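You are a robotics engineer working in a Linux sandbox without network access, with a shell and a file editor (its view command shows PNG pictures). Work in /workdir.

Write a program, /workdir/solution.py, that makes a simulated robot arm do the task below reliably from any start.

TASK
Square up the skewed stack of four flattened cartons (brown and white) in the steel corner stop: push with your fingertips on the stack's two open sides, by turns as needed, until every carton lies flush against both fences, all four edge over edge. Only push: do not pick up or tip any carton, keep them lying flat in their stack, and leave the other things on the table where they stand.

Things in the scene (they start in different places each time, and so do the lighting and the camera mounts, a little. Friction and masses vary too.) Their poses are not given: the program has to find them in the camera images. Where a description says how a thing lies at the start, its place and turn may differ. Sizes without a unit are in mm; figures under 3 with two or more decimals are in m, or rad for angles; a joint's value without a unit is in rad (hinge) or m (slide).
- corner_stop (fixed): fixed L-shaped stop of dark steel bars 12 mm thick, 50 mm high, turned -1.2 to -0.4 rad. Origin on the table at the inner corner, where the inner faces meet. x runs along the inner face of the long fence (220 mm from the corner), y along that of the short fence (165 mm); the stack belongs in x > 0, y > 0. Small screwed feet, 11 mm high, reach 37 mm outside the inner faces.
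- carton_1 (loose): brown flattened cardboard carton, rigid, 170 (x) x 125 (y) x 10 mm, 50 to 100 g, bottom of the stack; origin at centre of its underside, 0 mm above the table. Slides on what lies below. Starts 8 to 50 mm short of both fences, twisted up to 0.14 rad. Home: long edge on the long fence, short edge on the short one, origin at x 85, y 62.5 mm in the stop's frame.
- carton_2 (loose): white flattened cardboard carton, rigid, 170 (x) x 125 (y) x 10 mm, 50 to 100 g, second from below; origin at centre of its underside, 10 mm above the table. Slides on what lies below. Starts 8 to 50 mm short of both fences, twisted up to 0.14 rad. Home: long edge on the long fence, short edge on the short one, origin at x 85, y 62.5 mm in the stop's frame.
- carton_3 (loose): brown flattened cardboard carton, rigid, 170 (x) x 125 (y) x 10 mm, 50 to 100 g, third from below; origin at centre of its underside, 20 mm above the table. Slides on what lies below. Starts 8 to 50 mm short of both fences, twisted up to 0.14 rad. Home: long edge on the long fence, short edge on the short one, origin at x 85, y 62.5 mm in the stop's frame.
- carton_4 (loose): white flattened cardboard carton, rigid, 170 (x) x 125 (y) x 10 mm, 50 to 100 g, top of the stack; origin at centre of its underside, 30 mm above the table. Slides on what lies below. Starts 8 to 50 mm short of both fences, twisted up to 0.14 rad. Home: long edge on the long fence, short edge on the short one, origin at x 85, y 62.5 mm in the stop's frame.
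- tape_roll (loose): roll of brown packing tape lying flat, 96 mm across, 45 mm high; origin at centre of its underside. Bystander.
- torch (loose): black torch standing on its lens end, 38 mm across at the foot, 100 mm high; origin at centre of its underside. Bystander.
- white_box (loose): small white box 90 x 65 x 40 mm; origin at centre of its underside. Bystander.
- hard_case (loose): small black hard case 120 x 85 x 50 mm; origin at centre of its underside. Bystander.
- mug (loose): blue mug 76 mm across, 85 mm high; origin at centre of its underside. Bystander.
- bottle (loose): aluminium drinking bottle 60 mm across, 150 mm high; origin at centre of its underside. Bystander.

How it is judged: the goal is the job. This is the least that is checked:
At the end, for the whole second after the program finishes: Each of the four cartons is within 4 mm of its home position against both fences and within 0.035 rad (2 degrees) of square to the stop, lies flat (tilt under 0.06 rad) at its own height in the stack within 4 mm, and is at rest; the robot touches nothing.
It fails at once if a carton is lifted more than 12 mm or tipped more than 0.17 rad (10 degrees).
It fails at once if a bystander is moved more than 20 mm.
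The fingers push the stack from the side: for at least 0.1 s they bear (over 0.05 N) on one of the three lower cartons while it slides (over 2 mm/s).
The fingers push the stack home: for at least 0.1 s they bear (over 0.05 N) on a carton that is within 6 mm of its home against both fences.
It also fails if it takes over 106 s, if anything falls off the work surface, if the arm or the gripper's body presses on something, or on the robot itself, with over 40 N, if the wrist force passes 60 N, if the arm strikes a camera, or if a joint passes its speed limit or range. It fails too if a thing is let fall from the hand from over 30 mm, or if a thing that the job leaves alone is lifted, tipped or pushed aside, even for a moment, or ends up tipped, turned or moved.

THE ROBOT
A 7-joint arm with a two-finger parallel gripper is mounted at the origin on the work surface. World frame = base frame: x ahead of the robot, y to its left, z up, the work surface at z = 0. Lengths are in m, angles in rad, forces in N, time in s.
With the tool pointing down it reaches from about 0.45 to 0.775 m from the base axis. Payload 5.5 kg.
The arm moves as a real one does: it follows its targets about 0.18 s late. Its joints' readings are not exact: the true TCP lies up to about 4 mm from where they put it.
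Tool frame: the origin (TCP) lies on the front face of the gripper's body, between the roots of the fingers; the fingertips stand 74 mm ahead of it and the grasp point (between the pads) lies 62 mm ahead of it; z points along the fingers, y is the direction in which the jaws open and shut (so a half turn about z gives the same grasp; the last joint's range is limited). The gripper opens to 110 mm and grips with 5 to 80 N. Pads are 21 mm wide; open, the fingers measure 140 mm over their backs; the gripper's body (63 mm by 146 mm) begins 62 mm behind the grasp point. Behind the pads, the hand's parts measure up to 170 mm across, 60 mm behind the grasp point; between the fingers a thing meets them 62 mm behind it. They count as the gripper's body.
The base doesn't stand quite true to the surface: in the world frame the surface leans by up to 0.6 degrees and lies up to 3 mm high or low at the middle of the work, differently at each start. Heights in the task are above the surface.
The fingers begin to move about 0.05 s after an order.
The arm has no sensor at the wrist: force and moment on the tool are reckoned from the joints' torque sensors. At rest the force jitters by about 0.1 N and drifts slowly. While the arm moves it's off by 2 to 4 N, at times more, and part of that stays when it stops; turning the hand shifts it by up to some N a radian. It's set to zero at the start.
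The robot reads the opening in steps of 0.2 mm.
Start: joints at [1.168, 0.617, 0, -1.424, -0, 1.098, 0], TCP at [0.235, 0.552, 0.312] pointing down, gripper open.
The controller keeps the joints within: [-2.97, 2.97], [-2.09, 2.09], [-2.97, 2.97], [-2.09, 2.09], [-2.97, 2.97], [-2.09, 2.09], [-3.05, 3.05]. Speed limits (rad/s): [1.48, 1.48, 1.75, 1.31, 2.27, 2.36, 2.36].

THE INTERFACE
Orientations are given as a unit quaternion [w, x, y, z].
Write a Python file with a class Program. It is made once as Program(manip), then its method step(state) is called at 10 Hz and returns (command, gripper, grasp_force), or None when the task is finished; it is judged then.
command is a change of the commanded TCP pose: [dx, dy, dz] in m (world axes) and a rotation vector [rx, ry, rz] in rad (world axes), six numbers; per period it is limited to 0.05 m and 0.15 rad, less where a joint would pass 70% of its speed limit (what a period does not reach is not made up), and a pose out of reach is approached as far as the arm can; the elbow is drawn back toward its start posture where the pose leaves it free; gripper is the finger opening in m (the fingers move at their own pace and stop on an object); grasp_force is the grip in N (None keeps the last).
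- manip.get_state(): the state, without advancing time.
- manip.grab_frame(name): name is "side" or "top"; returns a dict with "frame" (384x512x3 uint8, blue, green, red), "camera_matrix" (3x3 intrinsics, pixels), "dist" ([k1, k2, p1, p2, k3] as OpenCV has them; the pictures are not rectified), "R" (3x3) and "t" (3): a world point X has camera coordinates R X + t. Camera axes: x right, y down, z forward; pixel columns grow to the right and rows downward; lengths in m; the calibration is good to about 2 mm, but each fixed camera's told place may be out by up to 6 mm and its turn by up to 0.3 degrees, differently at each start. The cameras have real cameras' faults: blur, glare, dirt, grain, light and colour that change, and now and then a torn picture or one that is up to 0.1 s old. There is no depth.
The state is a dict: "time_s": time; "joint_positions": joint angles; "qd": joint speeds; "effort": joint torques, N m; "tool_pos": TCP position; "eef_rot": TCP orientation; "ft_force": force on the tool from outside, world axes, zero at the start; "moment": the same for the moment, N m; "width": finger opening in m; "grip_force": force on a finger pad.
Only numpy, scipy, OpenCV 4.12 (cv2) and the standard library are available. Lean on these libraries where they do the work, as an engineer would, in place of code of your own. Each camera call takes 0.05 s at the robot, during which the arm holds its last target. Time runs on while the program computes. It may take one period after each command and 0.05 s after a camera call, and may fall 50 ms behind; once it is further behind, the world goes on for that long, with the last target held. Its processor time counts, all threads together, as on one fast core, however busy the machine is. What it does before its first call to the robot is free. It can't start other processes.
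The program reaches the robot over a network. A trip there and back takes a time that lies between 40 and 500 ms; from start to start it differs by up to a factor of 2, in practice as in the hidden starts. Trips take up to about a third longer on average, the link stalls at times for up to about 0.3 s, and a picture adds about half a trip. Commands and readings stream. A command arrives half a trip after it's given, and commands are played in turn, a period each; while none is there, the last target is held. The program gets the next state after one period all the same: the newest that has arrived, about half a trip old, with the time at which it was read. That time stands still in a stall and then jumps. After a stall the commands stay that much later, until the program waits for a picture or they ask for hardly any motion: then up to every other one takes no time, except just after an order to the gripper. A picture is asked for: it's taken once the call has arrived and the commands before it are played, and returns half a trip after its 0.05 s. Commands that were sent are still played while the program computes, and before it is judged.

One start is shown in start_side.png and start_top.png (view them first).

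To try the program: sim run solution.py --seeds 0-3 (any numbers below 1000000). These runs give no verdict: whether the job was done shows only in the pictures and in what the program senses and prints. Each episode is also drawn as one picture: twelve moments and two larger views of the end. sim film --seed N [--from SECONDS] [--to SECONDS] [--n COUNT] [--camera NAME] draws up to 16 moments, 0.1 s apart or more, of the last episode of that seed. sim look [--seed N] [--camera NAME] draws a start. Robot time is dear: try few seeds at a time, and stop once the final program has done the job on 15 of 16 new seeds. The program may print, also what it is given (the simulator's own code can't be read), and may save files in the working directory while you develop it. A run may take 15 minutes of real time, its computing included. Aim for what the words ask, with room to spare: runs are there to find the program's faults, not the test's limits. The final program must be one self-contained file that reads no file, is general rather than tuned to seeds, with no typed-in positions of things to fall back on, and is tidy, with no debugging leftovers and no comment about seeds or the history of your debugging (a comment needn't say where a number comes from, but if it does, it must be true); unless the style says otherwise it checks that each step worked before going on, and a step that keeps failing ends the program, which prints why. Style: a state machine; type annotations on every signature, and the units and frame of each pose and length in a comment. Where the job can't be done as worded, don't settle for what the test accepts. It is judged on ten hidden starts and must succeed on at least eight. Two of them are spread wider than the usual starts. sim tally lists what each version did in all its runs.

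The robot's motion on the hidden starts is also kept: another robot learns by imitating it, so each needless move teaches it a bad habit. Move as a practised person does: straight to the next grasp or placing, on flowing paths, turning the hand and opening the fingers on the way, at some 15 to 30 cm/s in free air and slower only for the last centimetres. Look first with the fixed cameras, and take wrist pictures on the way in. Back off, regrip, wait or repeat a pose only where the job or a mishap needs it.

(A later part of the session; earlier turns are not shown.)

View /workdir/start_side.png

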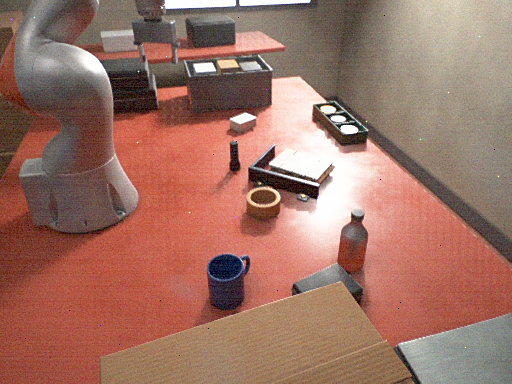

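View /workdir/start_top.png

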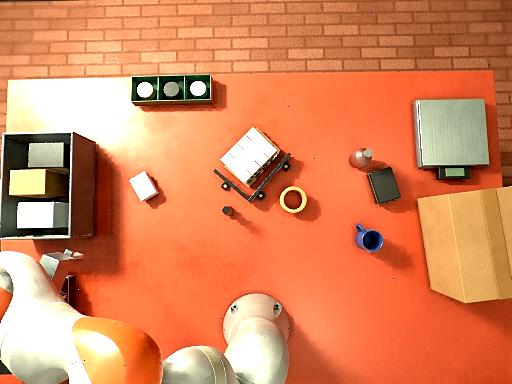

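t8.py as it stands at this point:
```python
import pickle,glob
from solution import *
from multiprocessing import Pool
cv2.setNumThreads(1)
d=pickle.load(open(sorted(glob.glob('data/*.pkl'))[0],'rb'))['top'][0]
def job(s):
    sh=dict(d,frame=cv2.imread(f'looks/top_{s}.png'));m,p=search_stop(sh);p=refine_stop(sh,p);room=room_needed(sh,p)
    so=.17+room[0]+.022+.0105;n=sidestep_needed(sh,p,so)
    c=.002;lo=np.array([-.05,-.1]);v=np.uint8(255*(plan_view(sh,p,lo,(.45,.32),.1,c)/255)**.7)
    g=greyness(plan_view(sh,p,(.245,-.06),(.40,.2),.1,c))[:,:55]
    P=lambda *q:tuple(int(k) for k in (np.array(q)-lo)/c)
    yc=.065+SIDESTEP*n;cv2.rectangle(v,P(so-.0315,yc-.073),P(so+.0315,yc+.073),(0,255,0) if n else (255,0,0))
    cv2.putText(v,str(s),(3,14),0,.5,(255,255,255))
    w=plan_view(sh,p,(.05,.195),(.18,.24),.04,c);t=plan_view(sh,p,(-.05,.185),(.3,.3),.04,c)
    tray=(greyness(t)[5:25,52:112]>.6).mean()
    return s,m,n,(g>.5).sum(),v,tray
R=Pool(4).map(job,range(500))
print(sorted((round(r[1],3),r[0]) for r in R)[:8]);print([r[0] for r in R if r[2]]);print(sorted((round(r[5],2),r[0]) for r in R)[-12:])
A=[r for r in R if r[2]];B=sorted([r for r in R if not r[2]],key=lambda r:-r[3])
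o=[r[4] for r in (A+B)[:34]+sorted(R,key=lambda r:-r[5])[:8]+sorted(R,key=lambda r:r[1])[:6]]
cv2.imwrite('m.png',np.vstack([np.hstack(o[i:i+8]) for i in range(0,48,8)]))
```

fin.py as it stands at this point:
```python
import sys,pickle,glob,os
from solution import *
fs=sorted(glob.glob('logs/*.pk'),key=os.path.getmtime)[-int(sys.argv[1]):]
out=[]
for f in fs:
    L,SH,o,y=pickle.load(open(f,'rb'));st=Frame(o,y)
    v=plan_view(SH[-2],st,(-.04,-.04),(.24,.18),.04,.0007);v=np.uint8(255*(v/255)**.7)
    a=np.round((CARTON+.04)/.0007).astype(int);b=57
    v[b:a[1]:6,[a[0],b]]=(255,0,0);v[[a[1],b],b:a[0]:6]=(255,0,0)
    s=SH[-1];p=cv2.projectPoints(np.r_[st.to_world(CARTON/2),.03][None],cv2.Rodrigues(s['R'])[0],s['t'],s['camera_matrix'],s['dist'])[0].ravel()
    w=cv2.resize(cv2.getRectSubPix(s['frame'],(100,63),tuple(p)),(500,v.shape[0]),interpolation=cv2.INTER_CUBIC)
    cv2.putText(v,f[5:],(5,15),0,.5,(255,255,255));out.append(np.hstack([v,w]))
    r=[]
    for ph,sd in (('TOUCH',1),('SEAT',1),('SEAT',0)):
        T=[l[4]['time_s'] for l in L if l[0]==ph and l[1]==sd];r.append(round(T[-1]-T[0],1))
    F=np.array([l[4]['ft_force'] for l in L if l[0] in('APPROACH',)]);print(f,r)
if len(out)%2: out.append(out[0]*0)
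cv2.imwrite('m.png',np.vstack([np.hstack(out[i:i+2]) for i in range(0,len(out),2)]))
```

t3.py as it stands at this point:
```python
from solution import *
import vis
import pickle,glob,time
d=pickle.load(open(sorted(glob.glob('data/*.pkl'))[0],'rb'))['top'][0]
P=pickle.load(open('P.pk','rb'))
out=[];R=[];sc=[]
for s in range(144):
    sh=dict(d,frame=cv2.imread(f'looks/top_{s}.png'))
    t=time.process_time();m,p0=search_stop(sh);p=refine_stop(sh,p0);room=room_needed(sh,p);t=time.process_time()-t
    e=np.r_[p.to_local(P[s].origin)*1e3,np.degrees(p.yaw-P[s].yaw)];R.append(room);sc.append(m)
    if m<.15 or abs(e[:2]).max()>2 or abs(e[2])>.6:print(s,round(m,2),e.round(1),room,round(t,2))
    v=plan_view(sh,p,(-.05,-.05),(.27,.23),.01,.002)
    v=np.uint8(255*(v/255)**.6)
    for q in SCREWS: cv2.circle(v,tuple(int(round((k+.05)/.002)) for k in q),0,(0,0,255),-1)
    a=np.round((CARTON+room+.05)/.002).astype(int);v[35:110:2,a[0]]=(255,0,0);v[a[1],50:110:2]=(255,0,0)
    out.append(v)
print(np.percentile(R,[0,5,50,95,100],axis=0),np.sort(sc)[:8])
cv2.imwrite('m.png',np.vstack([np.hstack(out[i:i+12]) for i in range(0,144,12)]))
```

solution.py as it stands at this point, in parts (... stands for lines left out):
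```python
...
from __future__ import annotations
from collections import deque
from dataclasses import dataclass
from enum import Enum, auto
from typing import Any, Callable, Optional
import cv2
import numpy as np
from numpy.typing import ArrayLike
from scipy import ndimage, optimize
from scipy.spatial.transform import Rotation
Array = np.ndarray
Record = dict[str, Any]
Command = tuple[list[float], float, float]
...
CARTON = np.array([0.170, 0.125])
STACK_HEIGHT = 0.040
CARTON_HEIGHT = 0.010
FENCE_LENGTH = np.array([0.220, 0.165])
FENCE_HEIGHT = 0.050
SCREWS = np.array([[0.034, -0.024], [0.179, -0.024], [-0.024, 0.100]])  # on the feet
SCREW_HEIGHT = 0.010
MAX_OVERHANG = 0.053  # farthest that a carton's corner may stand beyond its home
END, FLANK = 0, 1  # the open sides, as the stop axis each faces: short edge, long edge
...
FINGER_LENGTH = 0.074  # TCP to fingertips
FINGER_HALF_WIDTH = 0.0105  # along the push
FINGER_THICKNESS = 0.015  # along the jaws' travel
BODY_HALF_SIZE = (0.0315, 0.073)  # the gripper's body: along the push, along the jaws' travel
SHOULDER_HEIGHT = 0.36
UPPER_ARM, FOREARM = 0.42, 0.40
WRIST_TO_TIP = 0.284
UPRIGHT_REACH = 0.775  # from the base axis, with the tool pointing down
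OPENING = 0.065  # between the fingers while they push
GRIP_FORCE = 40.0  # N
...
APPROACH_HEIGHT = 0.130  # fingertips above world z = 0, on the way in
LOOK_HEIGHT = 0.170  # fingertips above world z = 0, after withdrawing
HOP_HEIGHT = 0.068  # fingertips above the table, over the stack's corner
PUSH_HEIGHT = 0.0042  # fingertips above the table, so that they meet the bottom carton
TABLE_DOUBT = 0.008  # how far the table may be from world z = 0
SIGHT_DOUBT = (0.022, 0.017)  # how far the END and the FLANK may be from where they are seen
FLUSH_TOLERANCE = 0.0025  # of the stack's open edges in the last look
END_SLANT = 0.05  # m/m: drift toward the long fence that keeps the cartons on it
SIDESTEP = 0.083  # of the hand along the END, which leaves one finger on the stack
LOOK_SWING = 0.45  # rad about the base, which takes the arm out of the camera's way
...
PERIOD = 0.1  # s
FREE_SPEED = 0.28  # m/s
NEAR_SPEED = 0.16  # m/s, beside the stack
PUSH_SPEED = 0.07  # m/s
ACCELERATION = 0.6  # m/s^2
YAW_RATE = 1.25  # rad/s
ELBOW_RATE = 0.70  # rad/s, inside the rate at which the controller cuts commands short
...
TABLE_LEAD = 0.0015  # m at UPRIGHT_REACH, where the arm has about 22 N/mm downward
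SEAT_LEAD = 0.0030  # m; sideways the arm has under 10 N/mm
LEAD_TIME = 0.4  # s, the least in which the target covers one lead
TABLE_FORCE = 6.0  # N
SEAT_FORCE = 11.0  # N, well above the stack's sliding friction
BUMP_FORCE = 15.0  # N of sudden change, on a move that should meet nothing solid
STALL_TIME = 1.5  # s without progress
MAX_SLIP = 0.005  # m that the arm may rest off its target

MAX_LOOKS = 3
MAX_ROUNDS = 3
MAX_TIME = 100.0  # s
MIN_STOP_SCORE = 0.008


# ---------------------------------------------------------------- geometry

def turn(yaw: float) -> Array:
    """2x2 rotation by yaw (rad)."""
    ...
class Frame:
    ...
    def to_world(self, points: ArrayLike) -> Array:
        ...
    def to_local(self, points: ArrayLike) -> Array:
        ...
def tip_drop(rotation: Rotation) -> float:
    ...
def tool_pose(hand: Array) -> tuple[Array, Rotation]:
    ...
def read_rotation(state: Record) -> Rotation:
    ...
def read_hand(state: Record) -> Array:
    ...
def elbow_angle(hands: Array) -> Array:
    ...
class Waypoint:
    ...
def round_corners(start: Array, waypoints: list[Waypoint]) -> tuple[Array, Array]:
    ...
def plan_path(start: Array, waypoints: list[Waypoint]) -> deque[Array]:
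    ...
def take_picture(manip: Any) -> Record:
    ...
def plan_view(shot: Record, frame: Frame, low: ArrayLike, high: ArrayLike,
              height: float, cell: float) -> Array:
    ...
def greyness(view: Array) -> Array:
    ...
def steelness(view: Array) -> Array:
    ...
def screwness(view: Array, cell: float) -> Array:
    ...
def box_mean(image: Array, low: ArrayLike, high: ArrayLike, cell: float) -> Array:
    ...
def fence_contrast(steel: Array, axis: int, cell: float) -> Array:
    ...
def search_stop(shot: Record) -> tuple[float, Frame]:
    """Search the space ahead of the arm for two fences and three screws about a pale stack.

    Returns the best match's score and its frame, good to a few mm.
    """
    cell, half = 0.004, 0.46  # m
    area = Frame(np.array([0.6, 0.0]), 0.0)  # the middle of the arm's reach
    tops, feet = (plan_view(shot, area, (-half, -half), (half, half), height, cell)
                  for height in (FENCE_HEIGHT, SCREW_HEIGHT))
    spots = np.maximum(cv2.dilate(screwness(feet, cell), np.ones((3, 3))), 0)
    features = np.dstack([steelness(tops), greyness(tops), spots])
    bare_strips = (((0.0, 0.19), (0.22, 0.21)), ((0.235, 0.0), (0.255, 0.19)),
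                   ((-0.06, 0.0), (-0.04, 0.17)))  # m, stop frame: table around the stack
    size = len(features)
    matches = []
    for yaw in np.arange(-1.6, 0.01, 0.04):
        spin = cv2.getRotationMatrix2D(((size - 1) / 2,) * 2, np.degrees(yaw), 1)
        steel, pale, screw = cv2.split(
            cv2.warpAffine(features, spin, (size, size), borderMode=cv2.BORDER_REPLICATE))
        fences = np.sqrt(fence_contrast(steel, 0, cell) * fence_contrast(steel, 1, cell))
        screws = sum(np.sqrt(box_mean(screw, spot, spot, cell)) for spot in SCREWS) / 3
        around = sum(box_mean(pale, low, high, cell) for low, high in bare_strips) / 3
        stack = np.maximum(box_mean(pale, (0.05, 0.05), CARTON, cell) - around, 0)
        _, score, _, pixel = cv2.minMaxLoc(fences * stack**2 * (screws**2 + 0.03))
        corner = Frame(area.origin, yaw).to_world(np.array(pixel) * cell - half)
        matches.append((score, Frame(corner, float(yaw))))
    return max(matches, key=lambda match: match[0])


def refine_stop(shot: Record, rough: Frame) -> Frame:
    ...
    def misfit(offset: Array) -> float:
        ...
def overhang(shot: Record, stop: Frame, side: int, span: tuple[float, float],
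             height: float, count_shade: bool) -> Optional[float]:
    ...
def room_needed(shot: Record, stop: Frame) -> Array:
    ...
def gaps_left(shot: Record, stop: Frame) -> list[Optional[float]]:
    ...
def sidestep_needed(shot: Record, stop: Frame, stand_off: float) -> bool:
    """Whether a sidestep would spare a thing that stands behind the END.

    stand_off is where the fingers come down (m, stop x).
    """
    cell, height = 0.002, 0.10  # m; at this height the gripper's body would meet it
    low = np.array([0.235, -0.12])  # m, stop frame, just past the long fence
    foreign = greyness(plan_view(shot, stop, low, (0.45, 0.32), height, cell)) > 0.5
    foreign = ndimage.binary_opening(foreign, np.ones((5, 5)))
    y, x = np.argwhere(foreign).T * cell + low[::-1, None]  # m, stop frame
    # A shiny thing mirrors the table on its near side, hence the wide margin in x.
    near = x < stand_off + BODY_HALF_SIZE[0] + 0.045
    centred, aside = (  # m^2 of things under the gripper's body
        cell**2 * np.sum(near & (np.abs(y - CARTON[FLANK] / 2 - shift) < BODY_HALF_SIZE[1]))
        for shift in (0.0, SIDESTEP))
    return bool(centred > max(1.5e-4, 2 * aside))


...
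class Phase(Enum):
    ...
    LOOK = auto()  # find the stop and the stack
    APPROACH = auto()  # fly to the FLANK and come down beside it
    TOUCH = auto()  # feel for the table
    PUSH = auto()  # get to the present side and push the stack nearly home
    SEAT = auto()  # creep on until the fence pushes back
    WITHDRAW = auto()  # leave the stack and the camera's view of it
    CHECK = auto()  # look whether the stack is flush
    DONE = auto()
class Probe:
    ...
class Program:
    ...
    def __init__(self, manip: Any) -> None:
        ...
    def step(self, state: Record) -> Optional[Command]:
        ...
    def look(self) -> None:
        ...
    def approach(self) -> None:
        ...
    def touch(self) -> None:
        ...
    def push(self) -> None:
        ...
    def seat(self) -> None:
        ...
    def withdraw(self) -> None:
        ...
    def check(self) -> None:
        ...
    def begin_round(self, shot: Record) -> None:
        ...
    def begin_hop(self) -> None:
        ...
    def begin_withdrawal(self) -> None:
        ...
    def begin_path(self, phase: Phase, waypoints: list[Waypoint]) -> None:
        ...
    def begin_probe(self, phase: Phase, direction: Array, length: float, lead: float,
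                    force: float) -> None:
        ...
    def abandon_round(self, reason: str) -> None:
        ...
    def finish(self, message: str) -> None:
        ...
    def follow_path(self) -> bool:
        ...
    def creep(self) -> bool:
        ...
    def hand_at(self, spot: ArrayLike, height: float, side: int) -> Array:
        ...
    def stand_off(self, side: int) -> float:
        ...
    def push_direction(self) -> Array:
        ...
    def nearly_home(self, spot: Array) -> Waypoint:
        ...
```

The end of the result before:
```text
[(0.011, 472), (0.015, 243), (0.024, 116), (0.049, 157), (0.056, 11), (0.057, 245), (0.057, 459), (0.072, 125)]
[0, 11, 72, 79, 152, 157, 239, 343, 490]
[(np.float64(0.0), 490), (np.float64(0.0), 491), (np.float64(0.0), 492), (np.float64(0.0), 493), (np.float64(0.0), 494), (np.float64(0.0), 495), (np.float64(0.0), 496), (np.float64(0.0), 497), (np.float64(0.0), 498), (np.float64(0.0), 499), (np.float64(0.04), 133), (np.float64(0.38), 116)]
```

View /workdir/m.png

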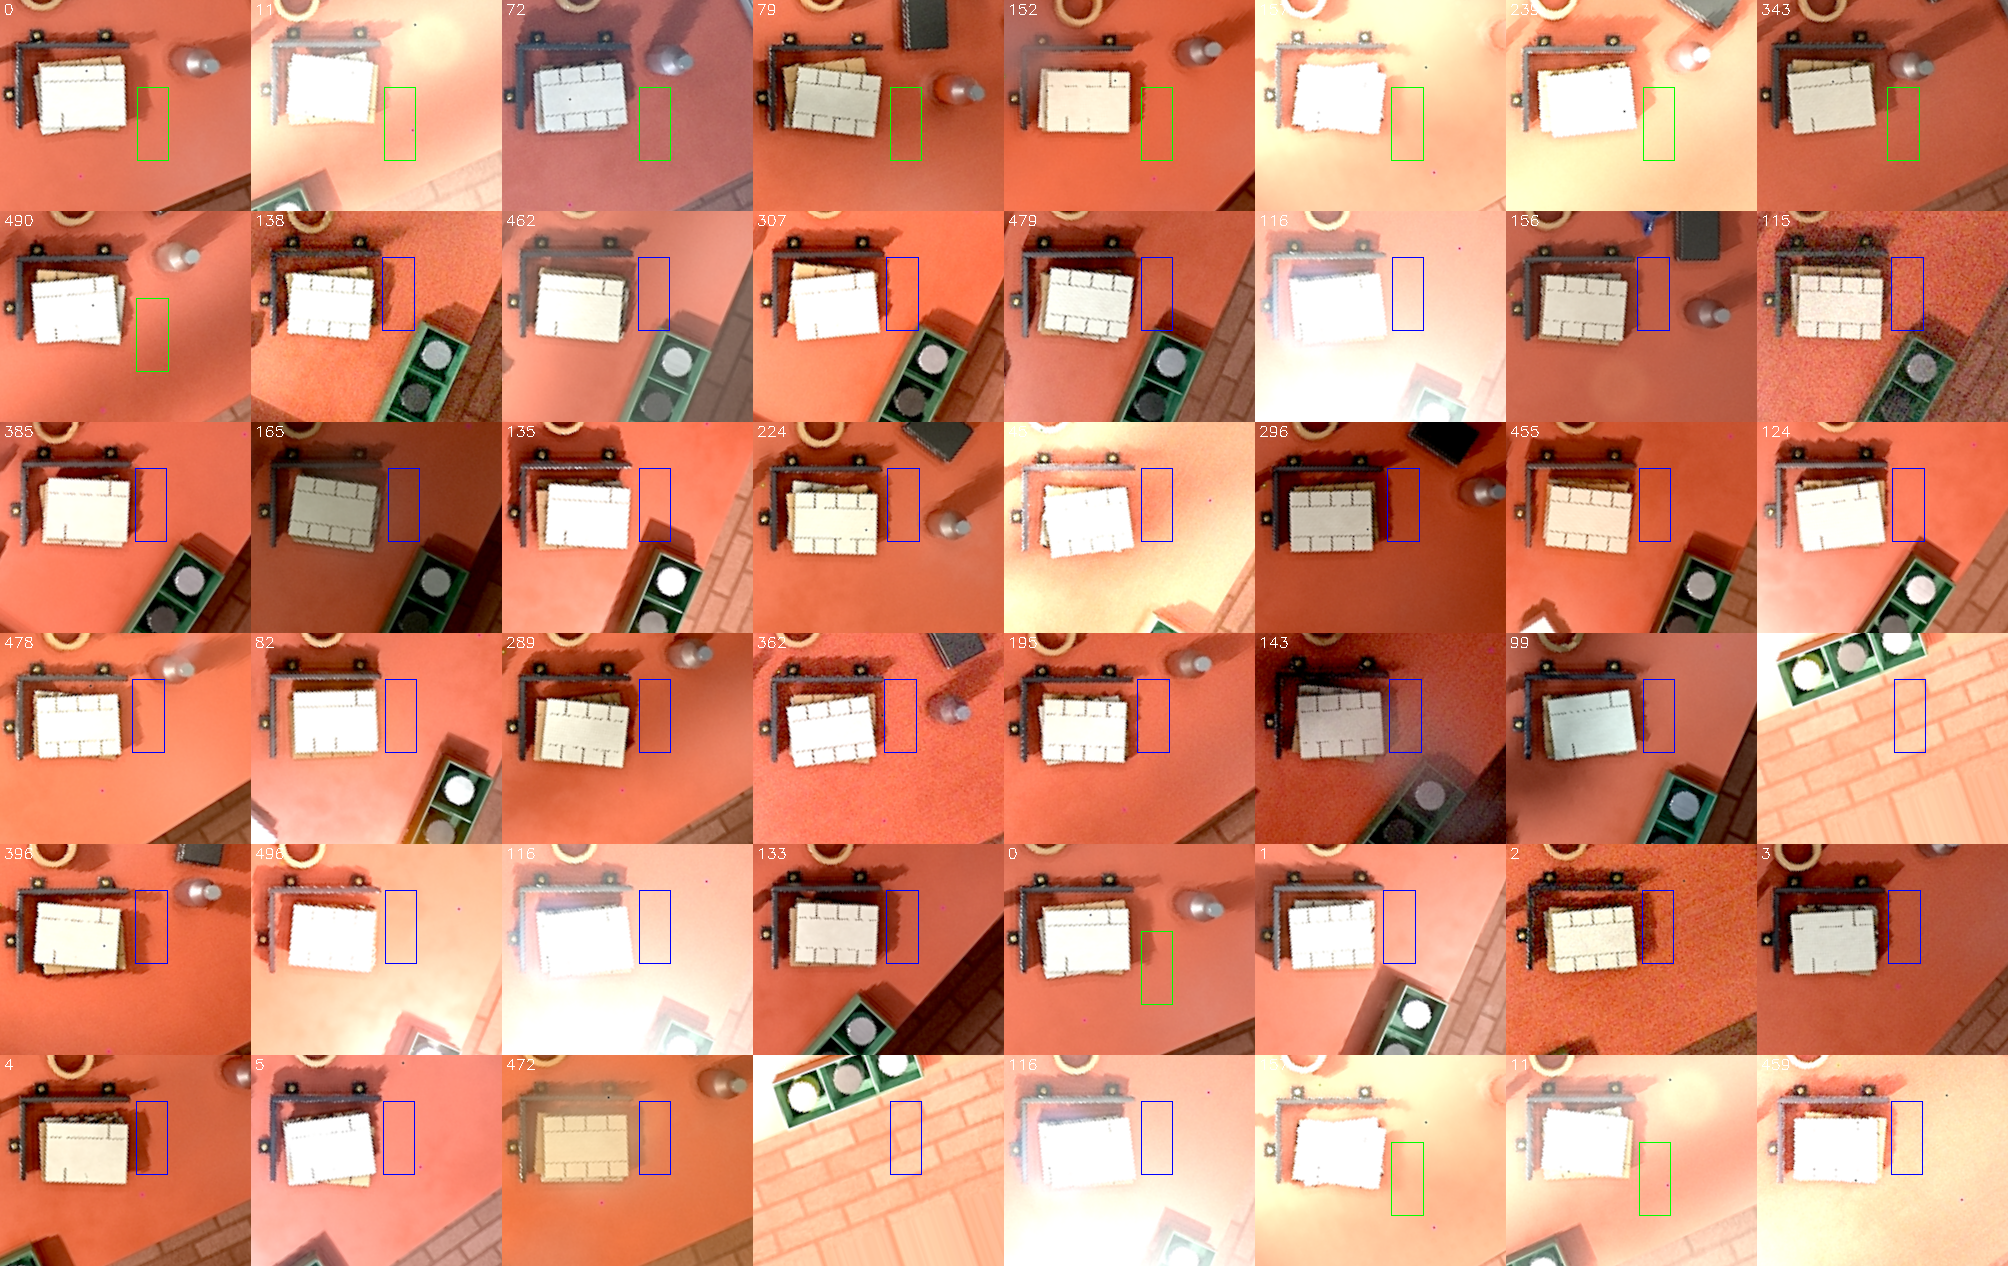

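```bash
cd /workdir; python3 - <<'E'
s=open('solution.py').read()
def rep(a,b):
    global s
    assert s.count(a)==1,a
    s=s.replace(a,b)
rep('''    centred, aside = (  # m^2 of things under the gripper's body
        cell**2 * np.sum(near & (np.abs(y - CARTON[FLANK] / 2 - shift) < BODY_HALF_SIZE[1]))
        for shift in (0.0, SIDESTEP))
''','''    across = y - CARTON[FLANK] / 2
    centred, aside = (  # m^2 of things in the way of the gripper's body
        cell**2 * np.sum(near & (np.abs(across - shift) < BODY_HALF_SIZE[1] + margin))
        for shift, margin in ((0.0, 0.025), (SIDESTEP, 0.0)))
''')
rep('''        _, score, _, pixel = cv2.minMaxLoc(fences * stack**2 * (screws**2 + 0.03))
        corner = Frame(area.origin, yaw).to_world(np.array(pixel) * cell - half)
''','''        turned = Frame(area.origin, yaw)
        x, y = CARTON / 2 - turned.to_local((0.0, 0.0))  # m, from the base to a stack at home
        in_reach = np.hypot(grid + x, grid[:, None] + y) < UPRIGHT_REACH
        _, score, _, pixel = cv2.minMaxLoc(fences * stack**2 * (screws**2 + 0.03) * in_reach)
        corner = turned.to_world(grid[list(pixel)])
''')
rep('''    size = len(features)
''','''    size = len(features)
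    grid = np.arange(size) * cell - half  # m, of the pixels from the area's origin
''')
rep("Search the space ahead of the arm for","Search the arm's reach for")
rep("MIN_STOP_SCORE = 0.008","MIN_STOP_SCORE = 0.003")
open('solution.py','w').write(s)
E
awk 'length>100' solution.py; python3 t8.py; python3 -c "
import cv2,numpy as np
m=cv2.imread('m.png');a=cv2.imread('looks/top_243.png');m[:384,-512:]=a;cv2.imwrite('m.png',m)"
```

View /workdir/m.png

```text
[(0.008, 243), (0.011, 472), (0.024, 116), (0.049, 157), (0.056, 11), (0.057, 245), (0.057, 459), (0.072, 125)]
[0, 11, 72, 79, 152, 156, 157, 239, 343, 478, 490]
[(np.float64(0.0), 491), (np.float64(0.0), 492), (np.float64(0.0), 493), (np.float64(0.0), 494), (np.float64(0.0), 495), (np.float64(0.0), 496), (np.float64(0.0), 497), (np.float64(0.0), 498), (np.float64(0.0), 499), (np.float64(0.04), 133), (np.float64(0.38), 116), (np.float64(0.72), 243)]
```

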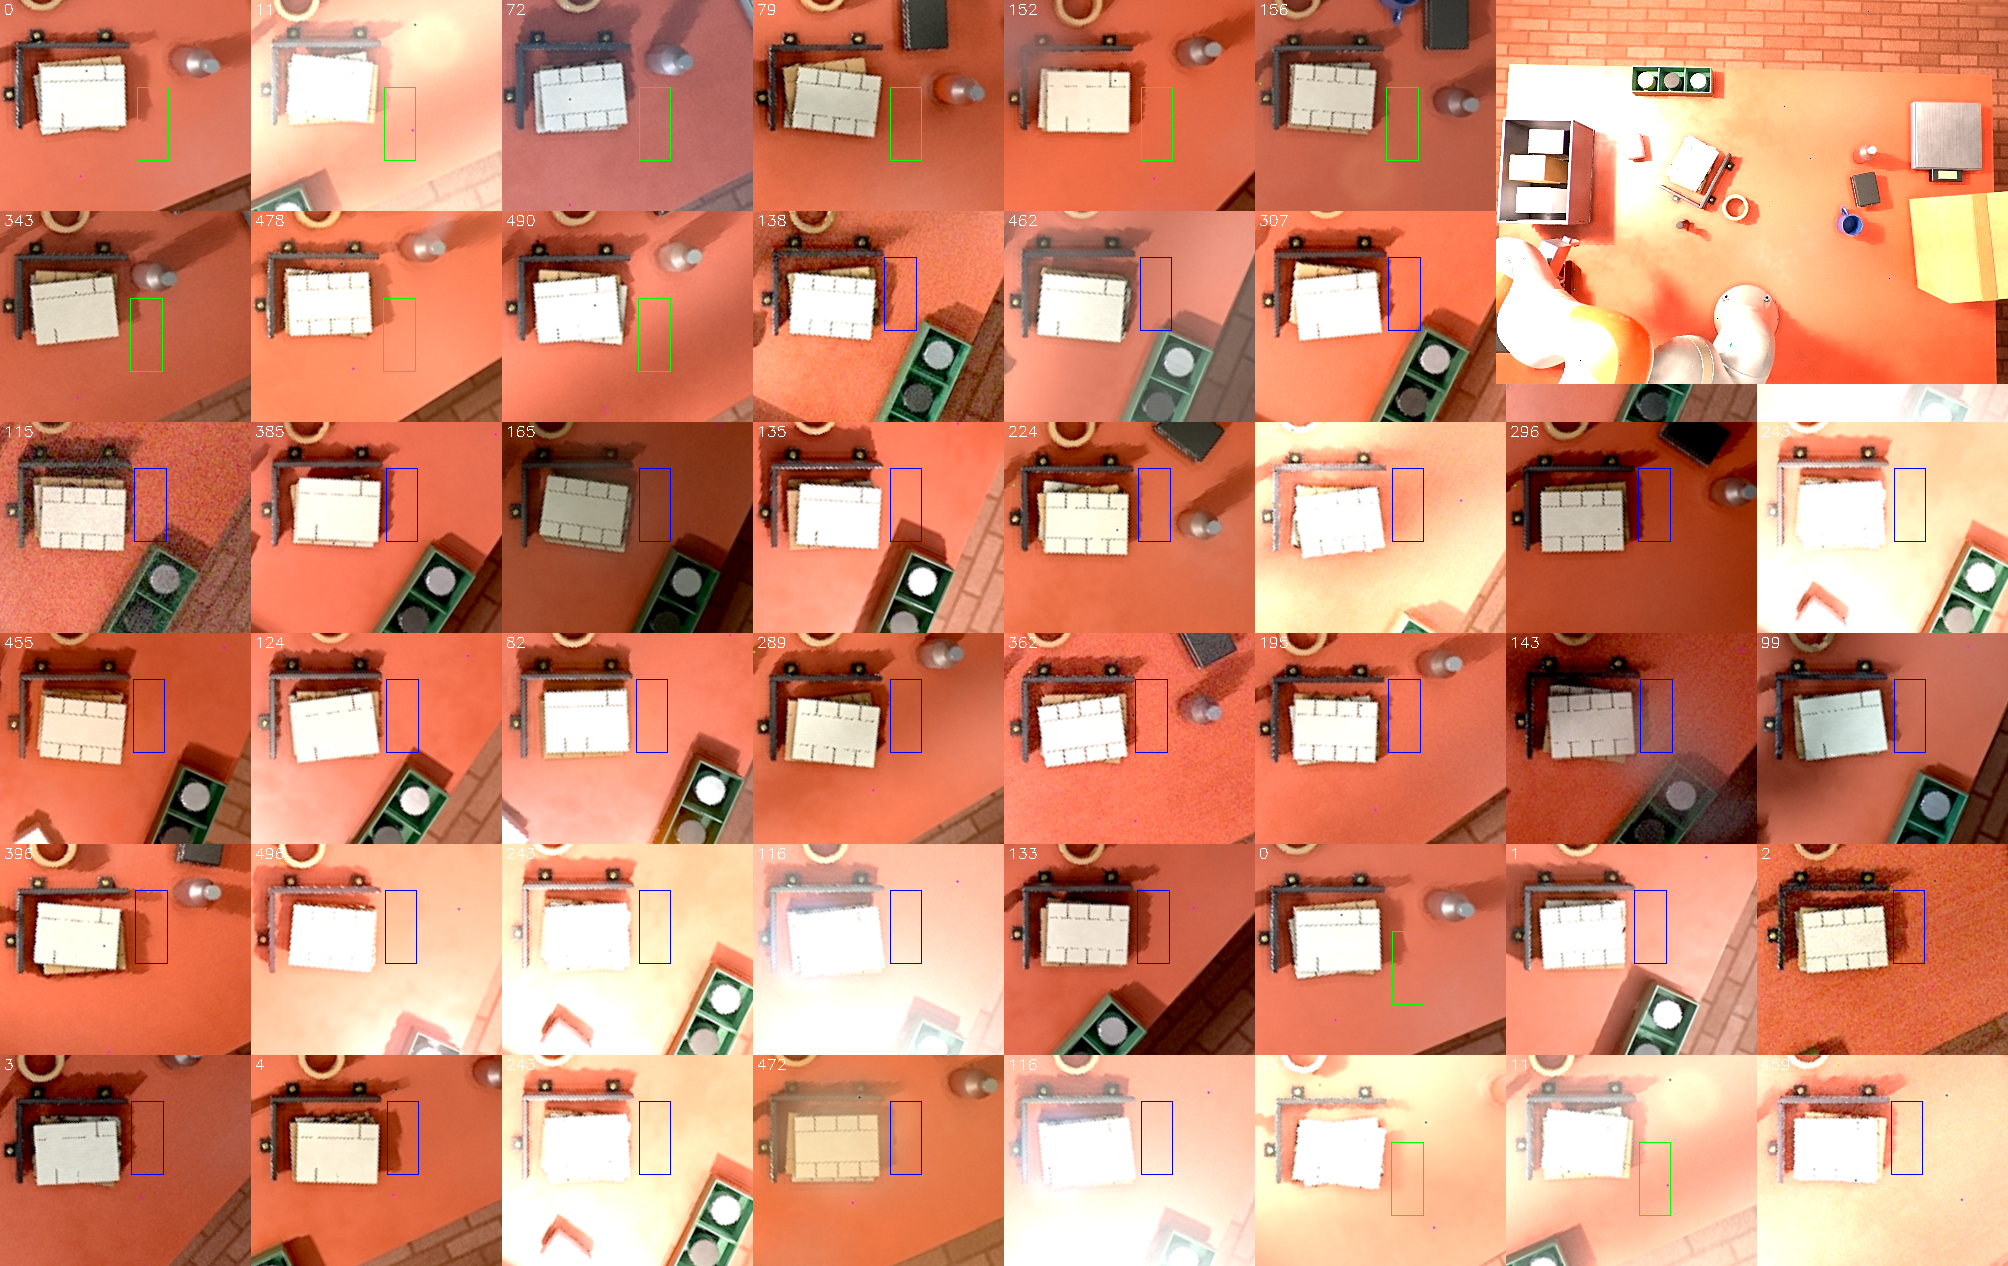

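```bash
cd /workdir; cat solution.py tail.py > dev.py; for s in 72 343 239 138; do sim run dev.py --seeds $s | grep -v -e drawn -e printed; sim tally | grep "version 11"; done; python3 fin.py 4
```

View /workdir/m.png

```text
seed 72: ran (26.02 s, 0.21 s of it while the program computed)
  peaks (forces smoothed over 0.04 s; joint_speed as a share of its limit): {'wrist_N': 29.9, 'joint_speed': 0.52}
    table -0.6 r 0.760 Frame(origin=array([ 0.50638592, -0.15950241]), yaw=np.float64(-1.1101946324718754)) [0.053 0.049]
    seat 1 err -5.8
    seat 0 err -0.2
    Done: the stack seated on both fences and it looks flush.
    gaps [ 1. -1.]
    logs/25534.pk
1 run
version 11, dev.py: 1 runs, on seeds 72; peak wrist force 30 N, highest fall 0 mm, largest shift of a thing to be left alone 0 mm
seed 343: ran (24.37 s, 0.18 s of it while the program computed)
  peaks (forces smoothed over 0.04 s; joint_speed as a share of its limit): {'wrist_N': 30.2, 'joint_speed': 0.53}
    table -2.7 r 0.749 Frame(origin=array([ 0.50332499, -0.14456121]), yaw=np.float64(-1.1199999999999997)) [0.039 0.053]
    seat 1 err 7.4
    seat 0 err 9.0
    Done: the stack seated on both fences and it looks flush.
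    gaps [ 1.73472348e-15 -1.00000000e+00]
    logs/21032.pk
1 run
version 11, dev.py: 2 runs, on seeds 72,343; peak wrist force 30 N, highest fall 0 mm, largest shift of a thing to be left alone 0 mm
seed 239: ran (24.97 s, 0.21 s of it while the program computed)
  peaks (forces smoothed over 0.04 s; joint_speed as a share of its limit): {'wrist_N': 26.67, 'joint_speed': 0.45}
    table 3.0 r 0.617 Frame(origin=array([ 0.3766812 , -0.14147993]), yaw=np.float64(-0.8722851951699271)) [0.053 0.052]
    seat 1 err 1.9
    seat 0 err -3.4
    Done: the stack seated on both fences and glare hides its edges.
    gaps [nan nan]
    logs/24178.pk
1 run
version 11, dev.py: 3 runs, on seeds 72,239,343; peak wrist force 30 N, highest fall 0 mm, largest shift of a thing to be left alone 0 mm
seed 138: ran (26.71 s, 0.24 s of it while the program computed)
  peaks (forces smoothed over 0.04 s; joint_speed as a share of its limit): {'wrist_N': 26.95, 'joint_speed': 0.44}
    table -4.2 r 0.738 Frame(origin=array([0.49156076, 0.1562745 ]), yaw=np.float64(-0.44671241791959865)) [0.041 0.053]
    seat 1 err 2.5
    seat 0 err 3.1
    Done: the stack seated on both fences and it looks flush.
    gaps [ 1.73472348e-15 -1.00000000e+00]
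    logs/39068.pk
1 run
version 11, dev.py: 4 runs, on seeds 72,138,239,343; peak wrist force 30 N, highest fall 0 mm, largest shift of a thing to be left alone 0 mm
logs/25534.pk [3.6, 4.0, 4.1]
logs/21032.pk [4.5, 2.5, 3.0]
logs/24178.pk [3.0, 3.4, 5.0]
logs/39068.pk [5.0, 3.3, 4.8]
```

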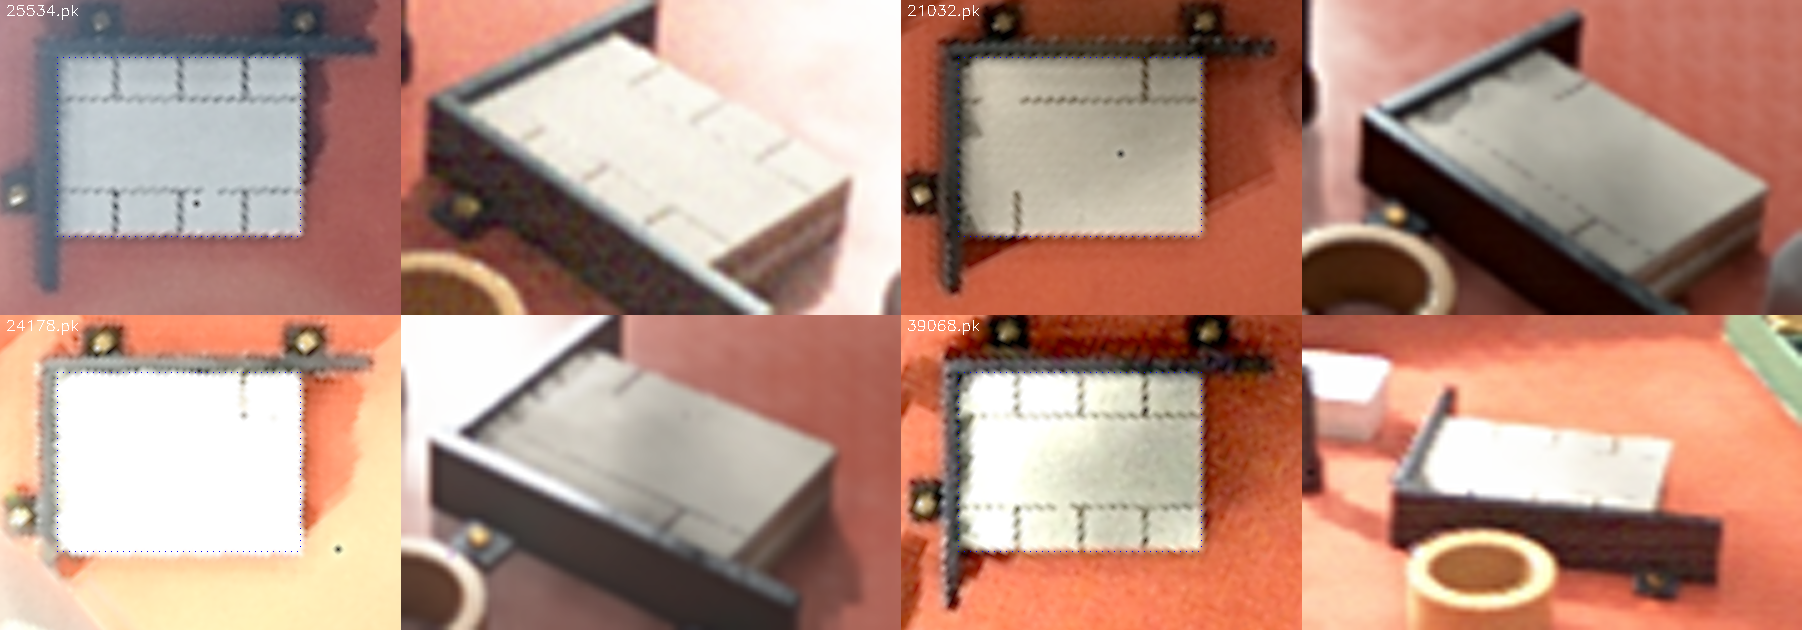

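```bash
cd /workdir; python3 -m pyflakes solution.py 2>&1 | head; for n in $(grep -oE '^[A-Z_]+' solution.py | sort -u); do [ $(grep -c "\b$n\b" solution.py) -lt 2 ] && echo unused $n; done; sim run solution.py --seeds 3000-3007 | grep -v -e drawn -e printed;  sim run solution.py --seeds 3008-3015 | grep -v -e drawn -e printed; sim tally | tail -2; python3 - <<'E'
import cv2,glob,numpy as np,pickle
from solution import *
D=pickle.load(open(sorted(glob.glob('data/*.pkl'))[0],'rb'));d=D['top'][0];e=D['side'][0]
out=[]
for s in range(3000,3016):
    im=cv2.imread(glob.glob(f'pics/film_*_{s}.png')[0]);top=im[675:,:600];side=im[675:,600:]
    p=search_stop(dict(d,frame=cv2.resize(top,(512,384),interpolation=cv2.INTER_AREA)))[1]
    X=np.r_[p.to_world((.09,.06)),.03][None]
    c,k=(cv2.projectPoints(X,cv2.Rodrigues(f['R'])[0],f['t'],f['camera_matrix'],f['dist'])[0].ravel()*600/512 for f in (d,e))
    a=cv2.resize(cv2.getRectSubPix(top,(100,100),tuple(c)),(300,300),interpolation=cv2.INTER_CUBIC)
    b=cv2.resize(cv2.getRectSubPix(side,(130,115),tuple(k+[0,25])),(340,300),interpolation=cv2.INTER_CUBIC)
    cv2.putText(a,str(s),(4,14),0,.5,(255,255,255));out.append(np.hstack([a,b]))
out+=[out[0]*0]*2
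cv2.imwrite('m.png',np.vstack([np.hstack(out[i:i+3]) for i in range(0,18,3)]))
E
```

View /workdir/m.png

```text
unused C
unused R
unused U
seed 3000: ran (24.82 s, 0.25 s of it while the program computed)
  peaks (forces smoothed over 0.04 s; joint_speed as a share of its limit): {'wrist_N': 28.9, 'joint_speed': 0.45}
    Done: the stack seated on both fences and it looks flush.
seed 3001: ran (22.18 s, 0.24 s of it while the program computed)
  peaks (forces smoothed over 0.04 s; joint_speed as a share of its limit): {'wrist_N': 27.02, 'joint_speed': 0.43}
    Done: the stack seated on both fences and it looks flush.
seed 3002: ran (23.42 s, 0.2 s of it while the program computed)
  peaks (forces smoothed over 0.04 s; joint_speed as a share of its limit): {'wrist_N': 26.39, 'joint_speed': 0.44}
    Done: the stack seated on both fences and it looks flush.
seed 3003: ran (24.87 s, 0.11 s of it while the program computed)
  peaks (forces smoothed over 0.04 s; joint_speed as a share of its limit): {'wrist_N': 29.34, 'joint_speed': 0.46}
    Done: the stack seated on both fences and it looks flush.
seed 3004: ran (22.84 s, 0.11 s of it while the program computed)
  peaks (forces smoothed over 0.04 s; joint_speed as a share of its limit): {'wrist_N': 25.87, 'joint_speed': 0.41}
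    Done: the stack seated on both fences and it looks flush.
seed 3005: ran (22.35 s, 0.09 s of it while the program computed)
  peaks (forces smoothed over 0.04 s; joint_speed as a share of its limit): {'wrist_N': 24.97, 'joint_speed': 0.4}
    Done: the stack seated on both fences and glare hides its edges.
seed 3006: ran (23.12 s, 0.18 s of it while the program computed)
  peaks (forces smoothed over 0.04 s; joint_speed as a share of its limit): {'wrist_N': 25.94, 'joint_speed': 0.51}
    Done: the stack seated on both fences and it looks flush.
seed 3007: ran (25.88 s, 0.15 s of it while the program computed)
  peaks (forces smoothed over 0.04 s; joint_speed as a share of its limit): {'wrist_N': 25.86, 'joint_speed': 0.42}
    Done: the stack seated on both fences and it looks flush.
8 run
seed 3008: ran (23.72 s, 0.18 s of it while the program computed)
  peaks (forces smoothed over 0.04 s; joint_speed as a share of its limit): {'wrist_N': 27.18, 'joint_speed': 0.51}
    Done: the stack seated on both fences and it looks flush.
seed 3009: ran (23.73 s, 0.17 s of it while the program computed)
  peaks (forces smoothed over 0.04 s; joint_speed as a share of its limit): {'wrist_N': 24.79, 'joint_speed': 0.4}
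    Done: the stack seated on both fences and it looks flush.
seed 3010: ran (23.85 s, 0.22 s of it while the program computed)
  peaks (forces smoothed over 0.04 s; joint_speed as a share of its limit): {'wrist_N': 28.31, 'joint_speed': 0.44}
    Done: the stack seated on both fences and it looks flush.
seed 3011: ran (21.39 s, 0.17 s of it while the program computed)
  peaks (forces smoothed over 0.04 s; joint_speed as a share of its limit): {'wrist_N': 27.58, 'joint_speed': 0.51}
    Done: the stack seated on both fences and it looks flush.
seed 3012: ran (24.12 s, 0.07 s of it while the program computed)
  peaks (forces smoothed over 0.04 s; joint_speed as a share of its limit): {'wrist_N': 29.96, 'joint_speed': 0.44}
    Done: the stack seated on both fences and it looks flush.
seed 3013: ran (24.82 s, 0.21 s of it while the program computed)
  peaks (forces smoothed over 0.04 s; joint_speed as a share of its limit): {'wrist_N': 25.98, 'joint_speed': 0.49}
    Done: the stack seated on both fences and it looks flush.
seed 3014: ran (29.07 s, 0.24 s of it while the program computed)
  peaks (forces smoothed over 0.04 s; joint_speed as a share of its limit): {'wrist_N': 27.61, 'joint_speed': 0.42}
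    Done: the stack seated on both fences and it looks flush.
seed 3015: ran (21.85 s, 0.12 s of it while the program computed)
  peaks (forces smoothed over 0.04 s; joint_speed as a share of its limit): {'wrist_N': 26.38, 'joint_speed': 0.5}
    Done: the stack seated on both fences and it looks flush.
8 run
version 11, dev.py: 4 runs, on seeds 72,138,239,343; peak wrist force 30 N, highest fall 0 mm, largest shift of a thing to be left alone 0 mm
version 12, solution.py as it stands: 16 runs, on seeds 3000-3015; peak wrist force 30 N, highest fall 0 mm, largest shift of a thing to be left alone 0 mm
```

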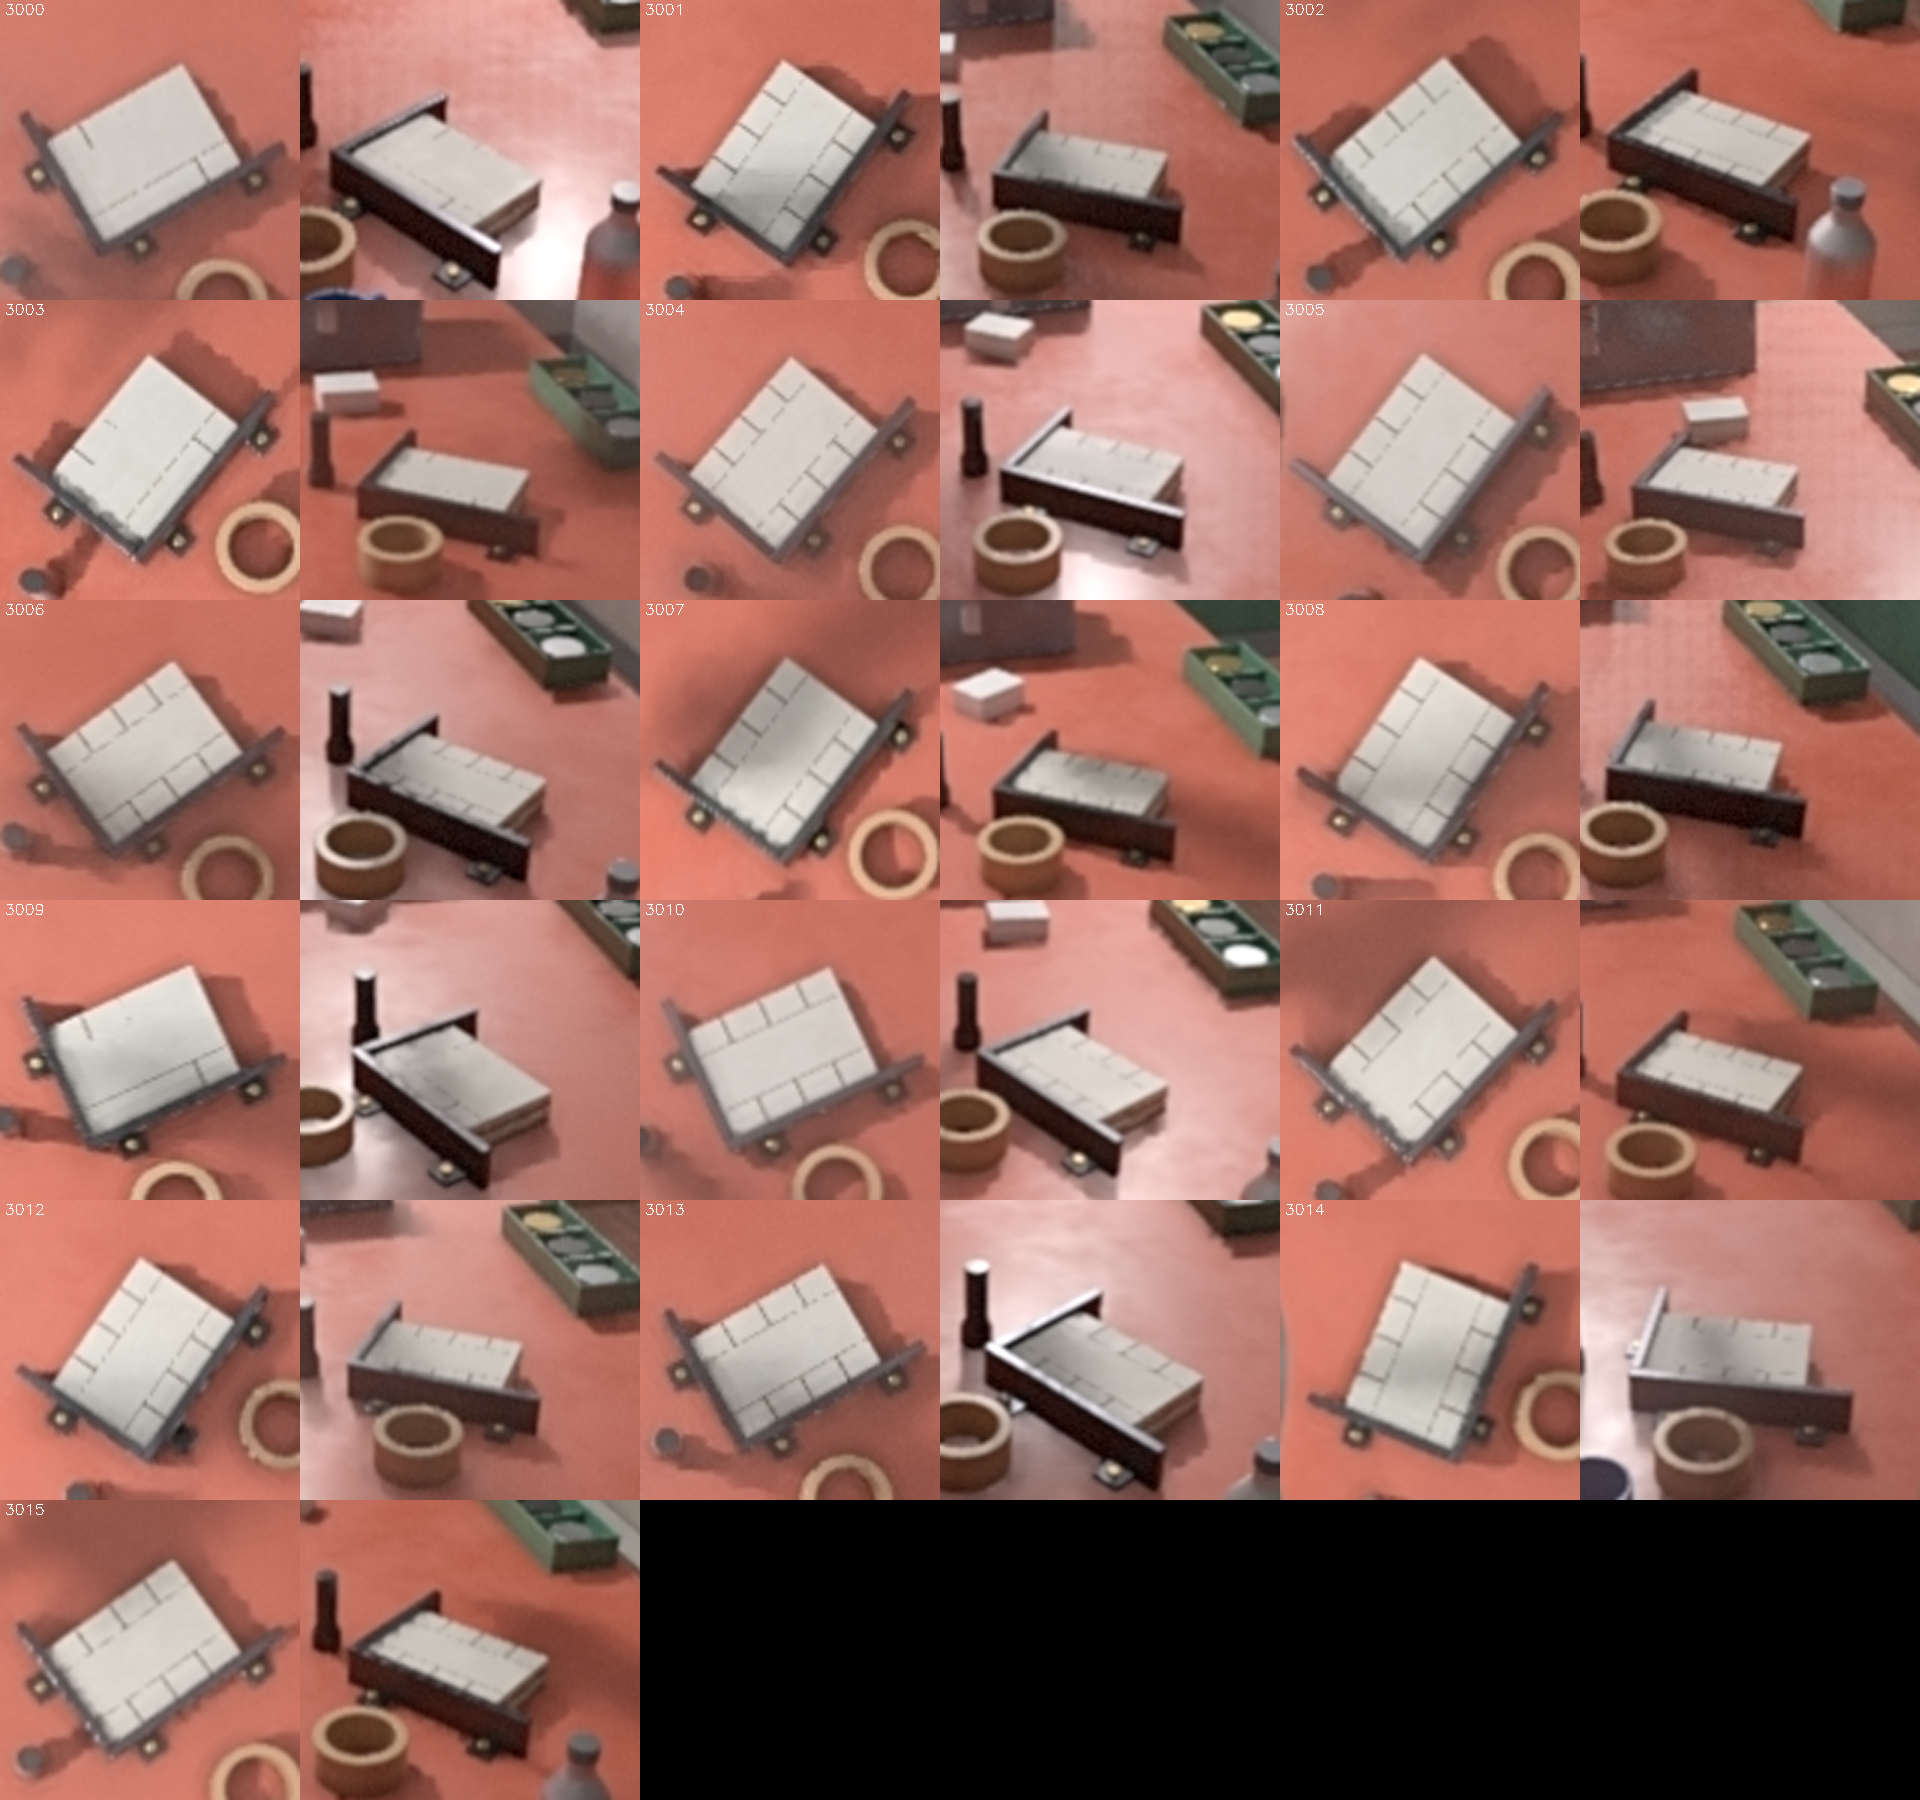

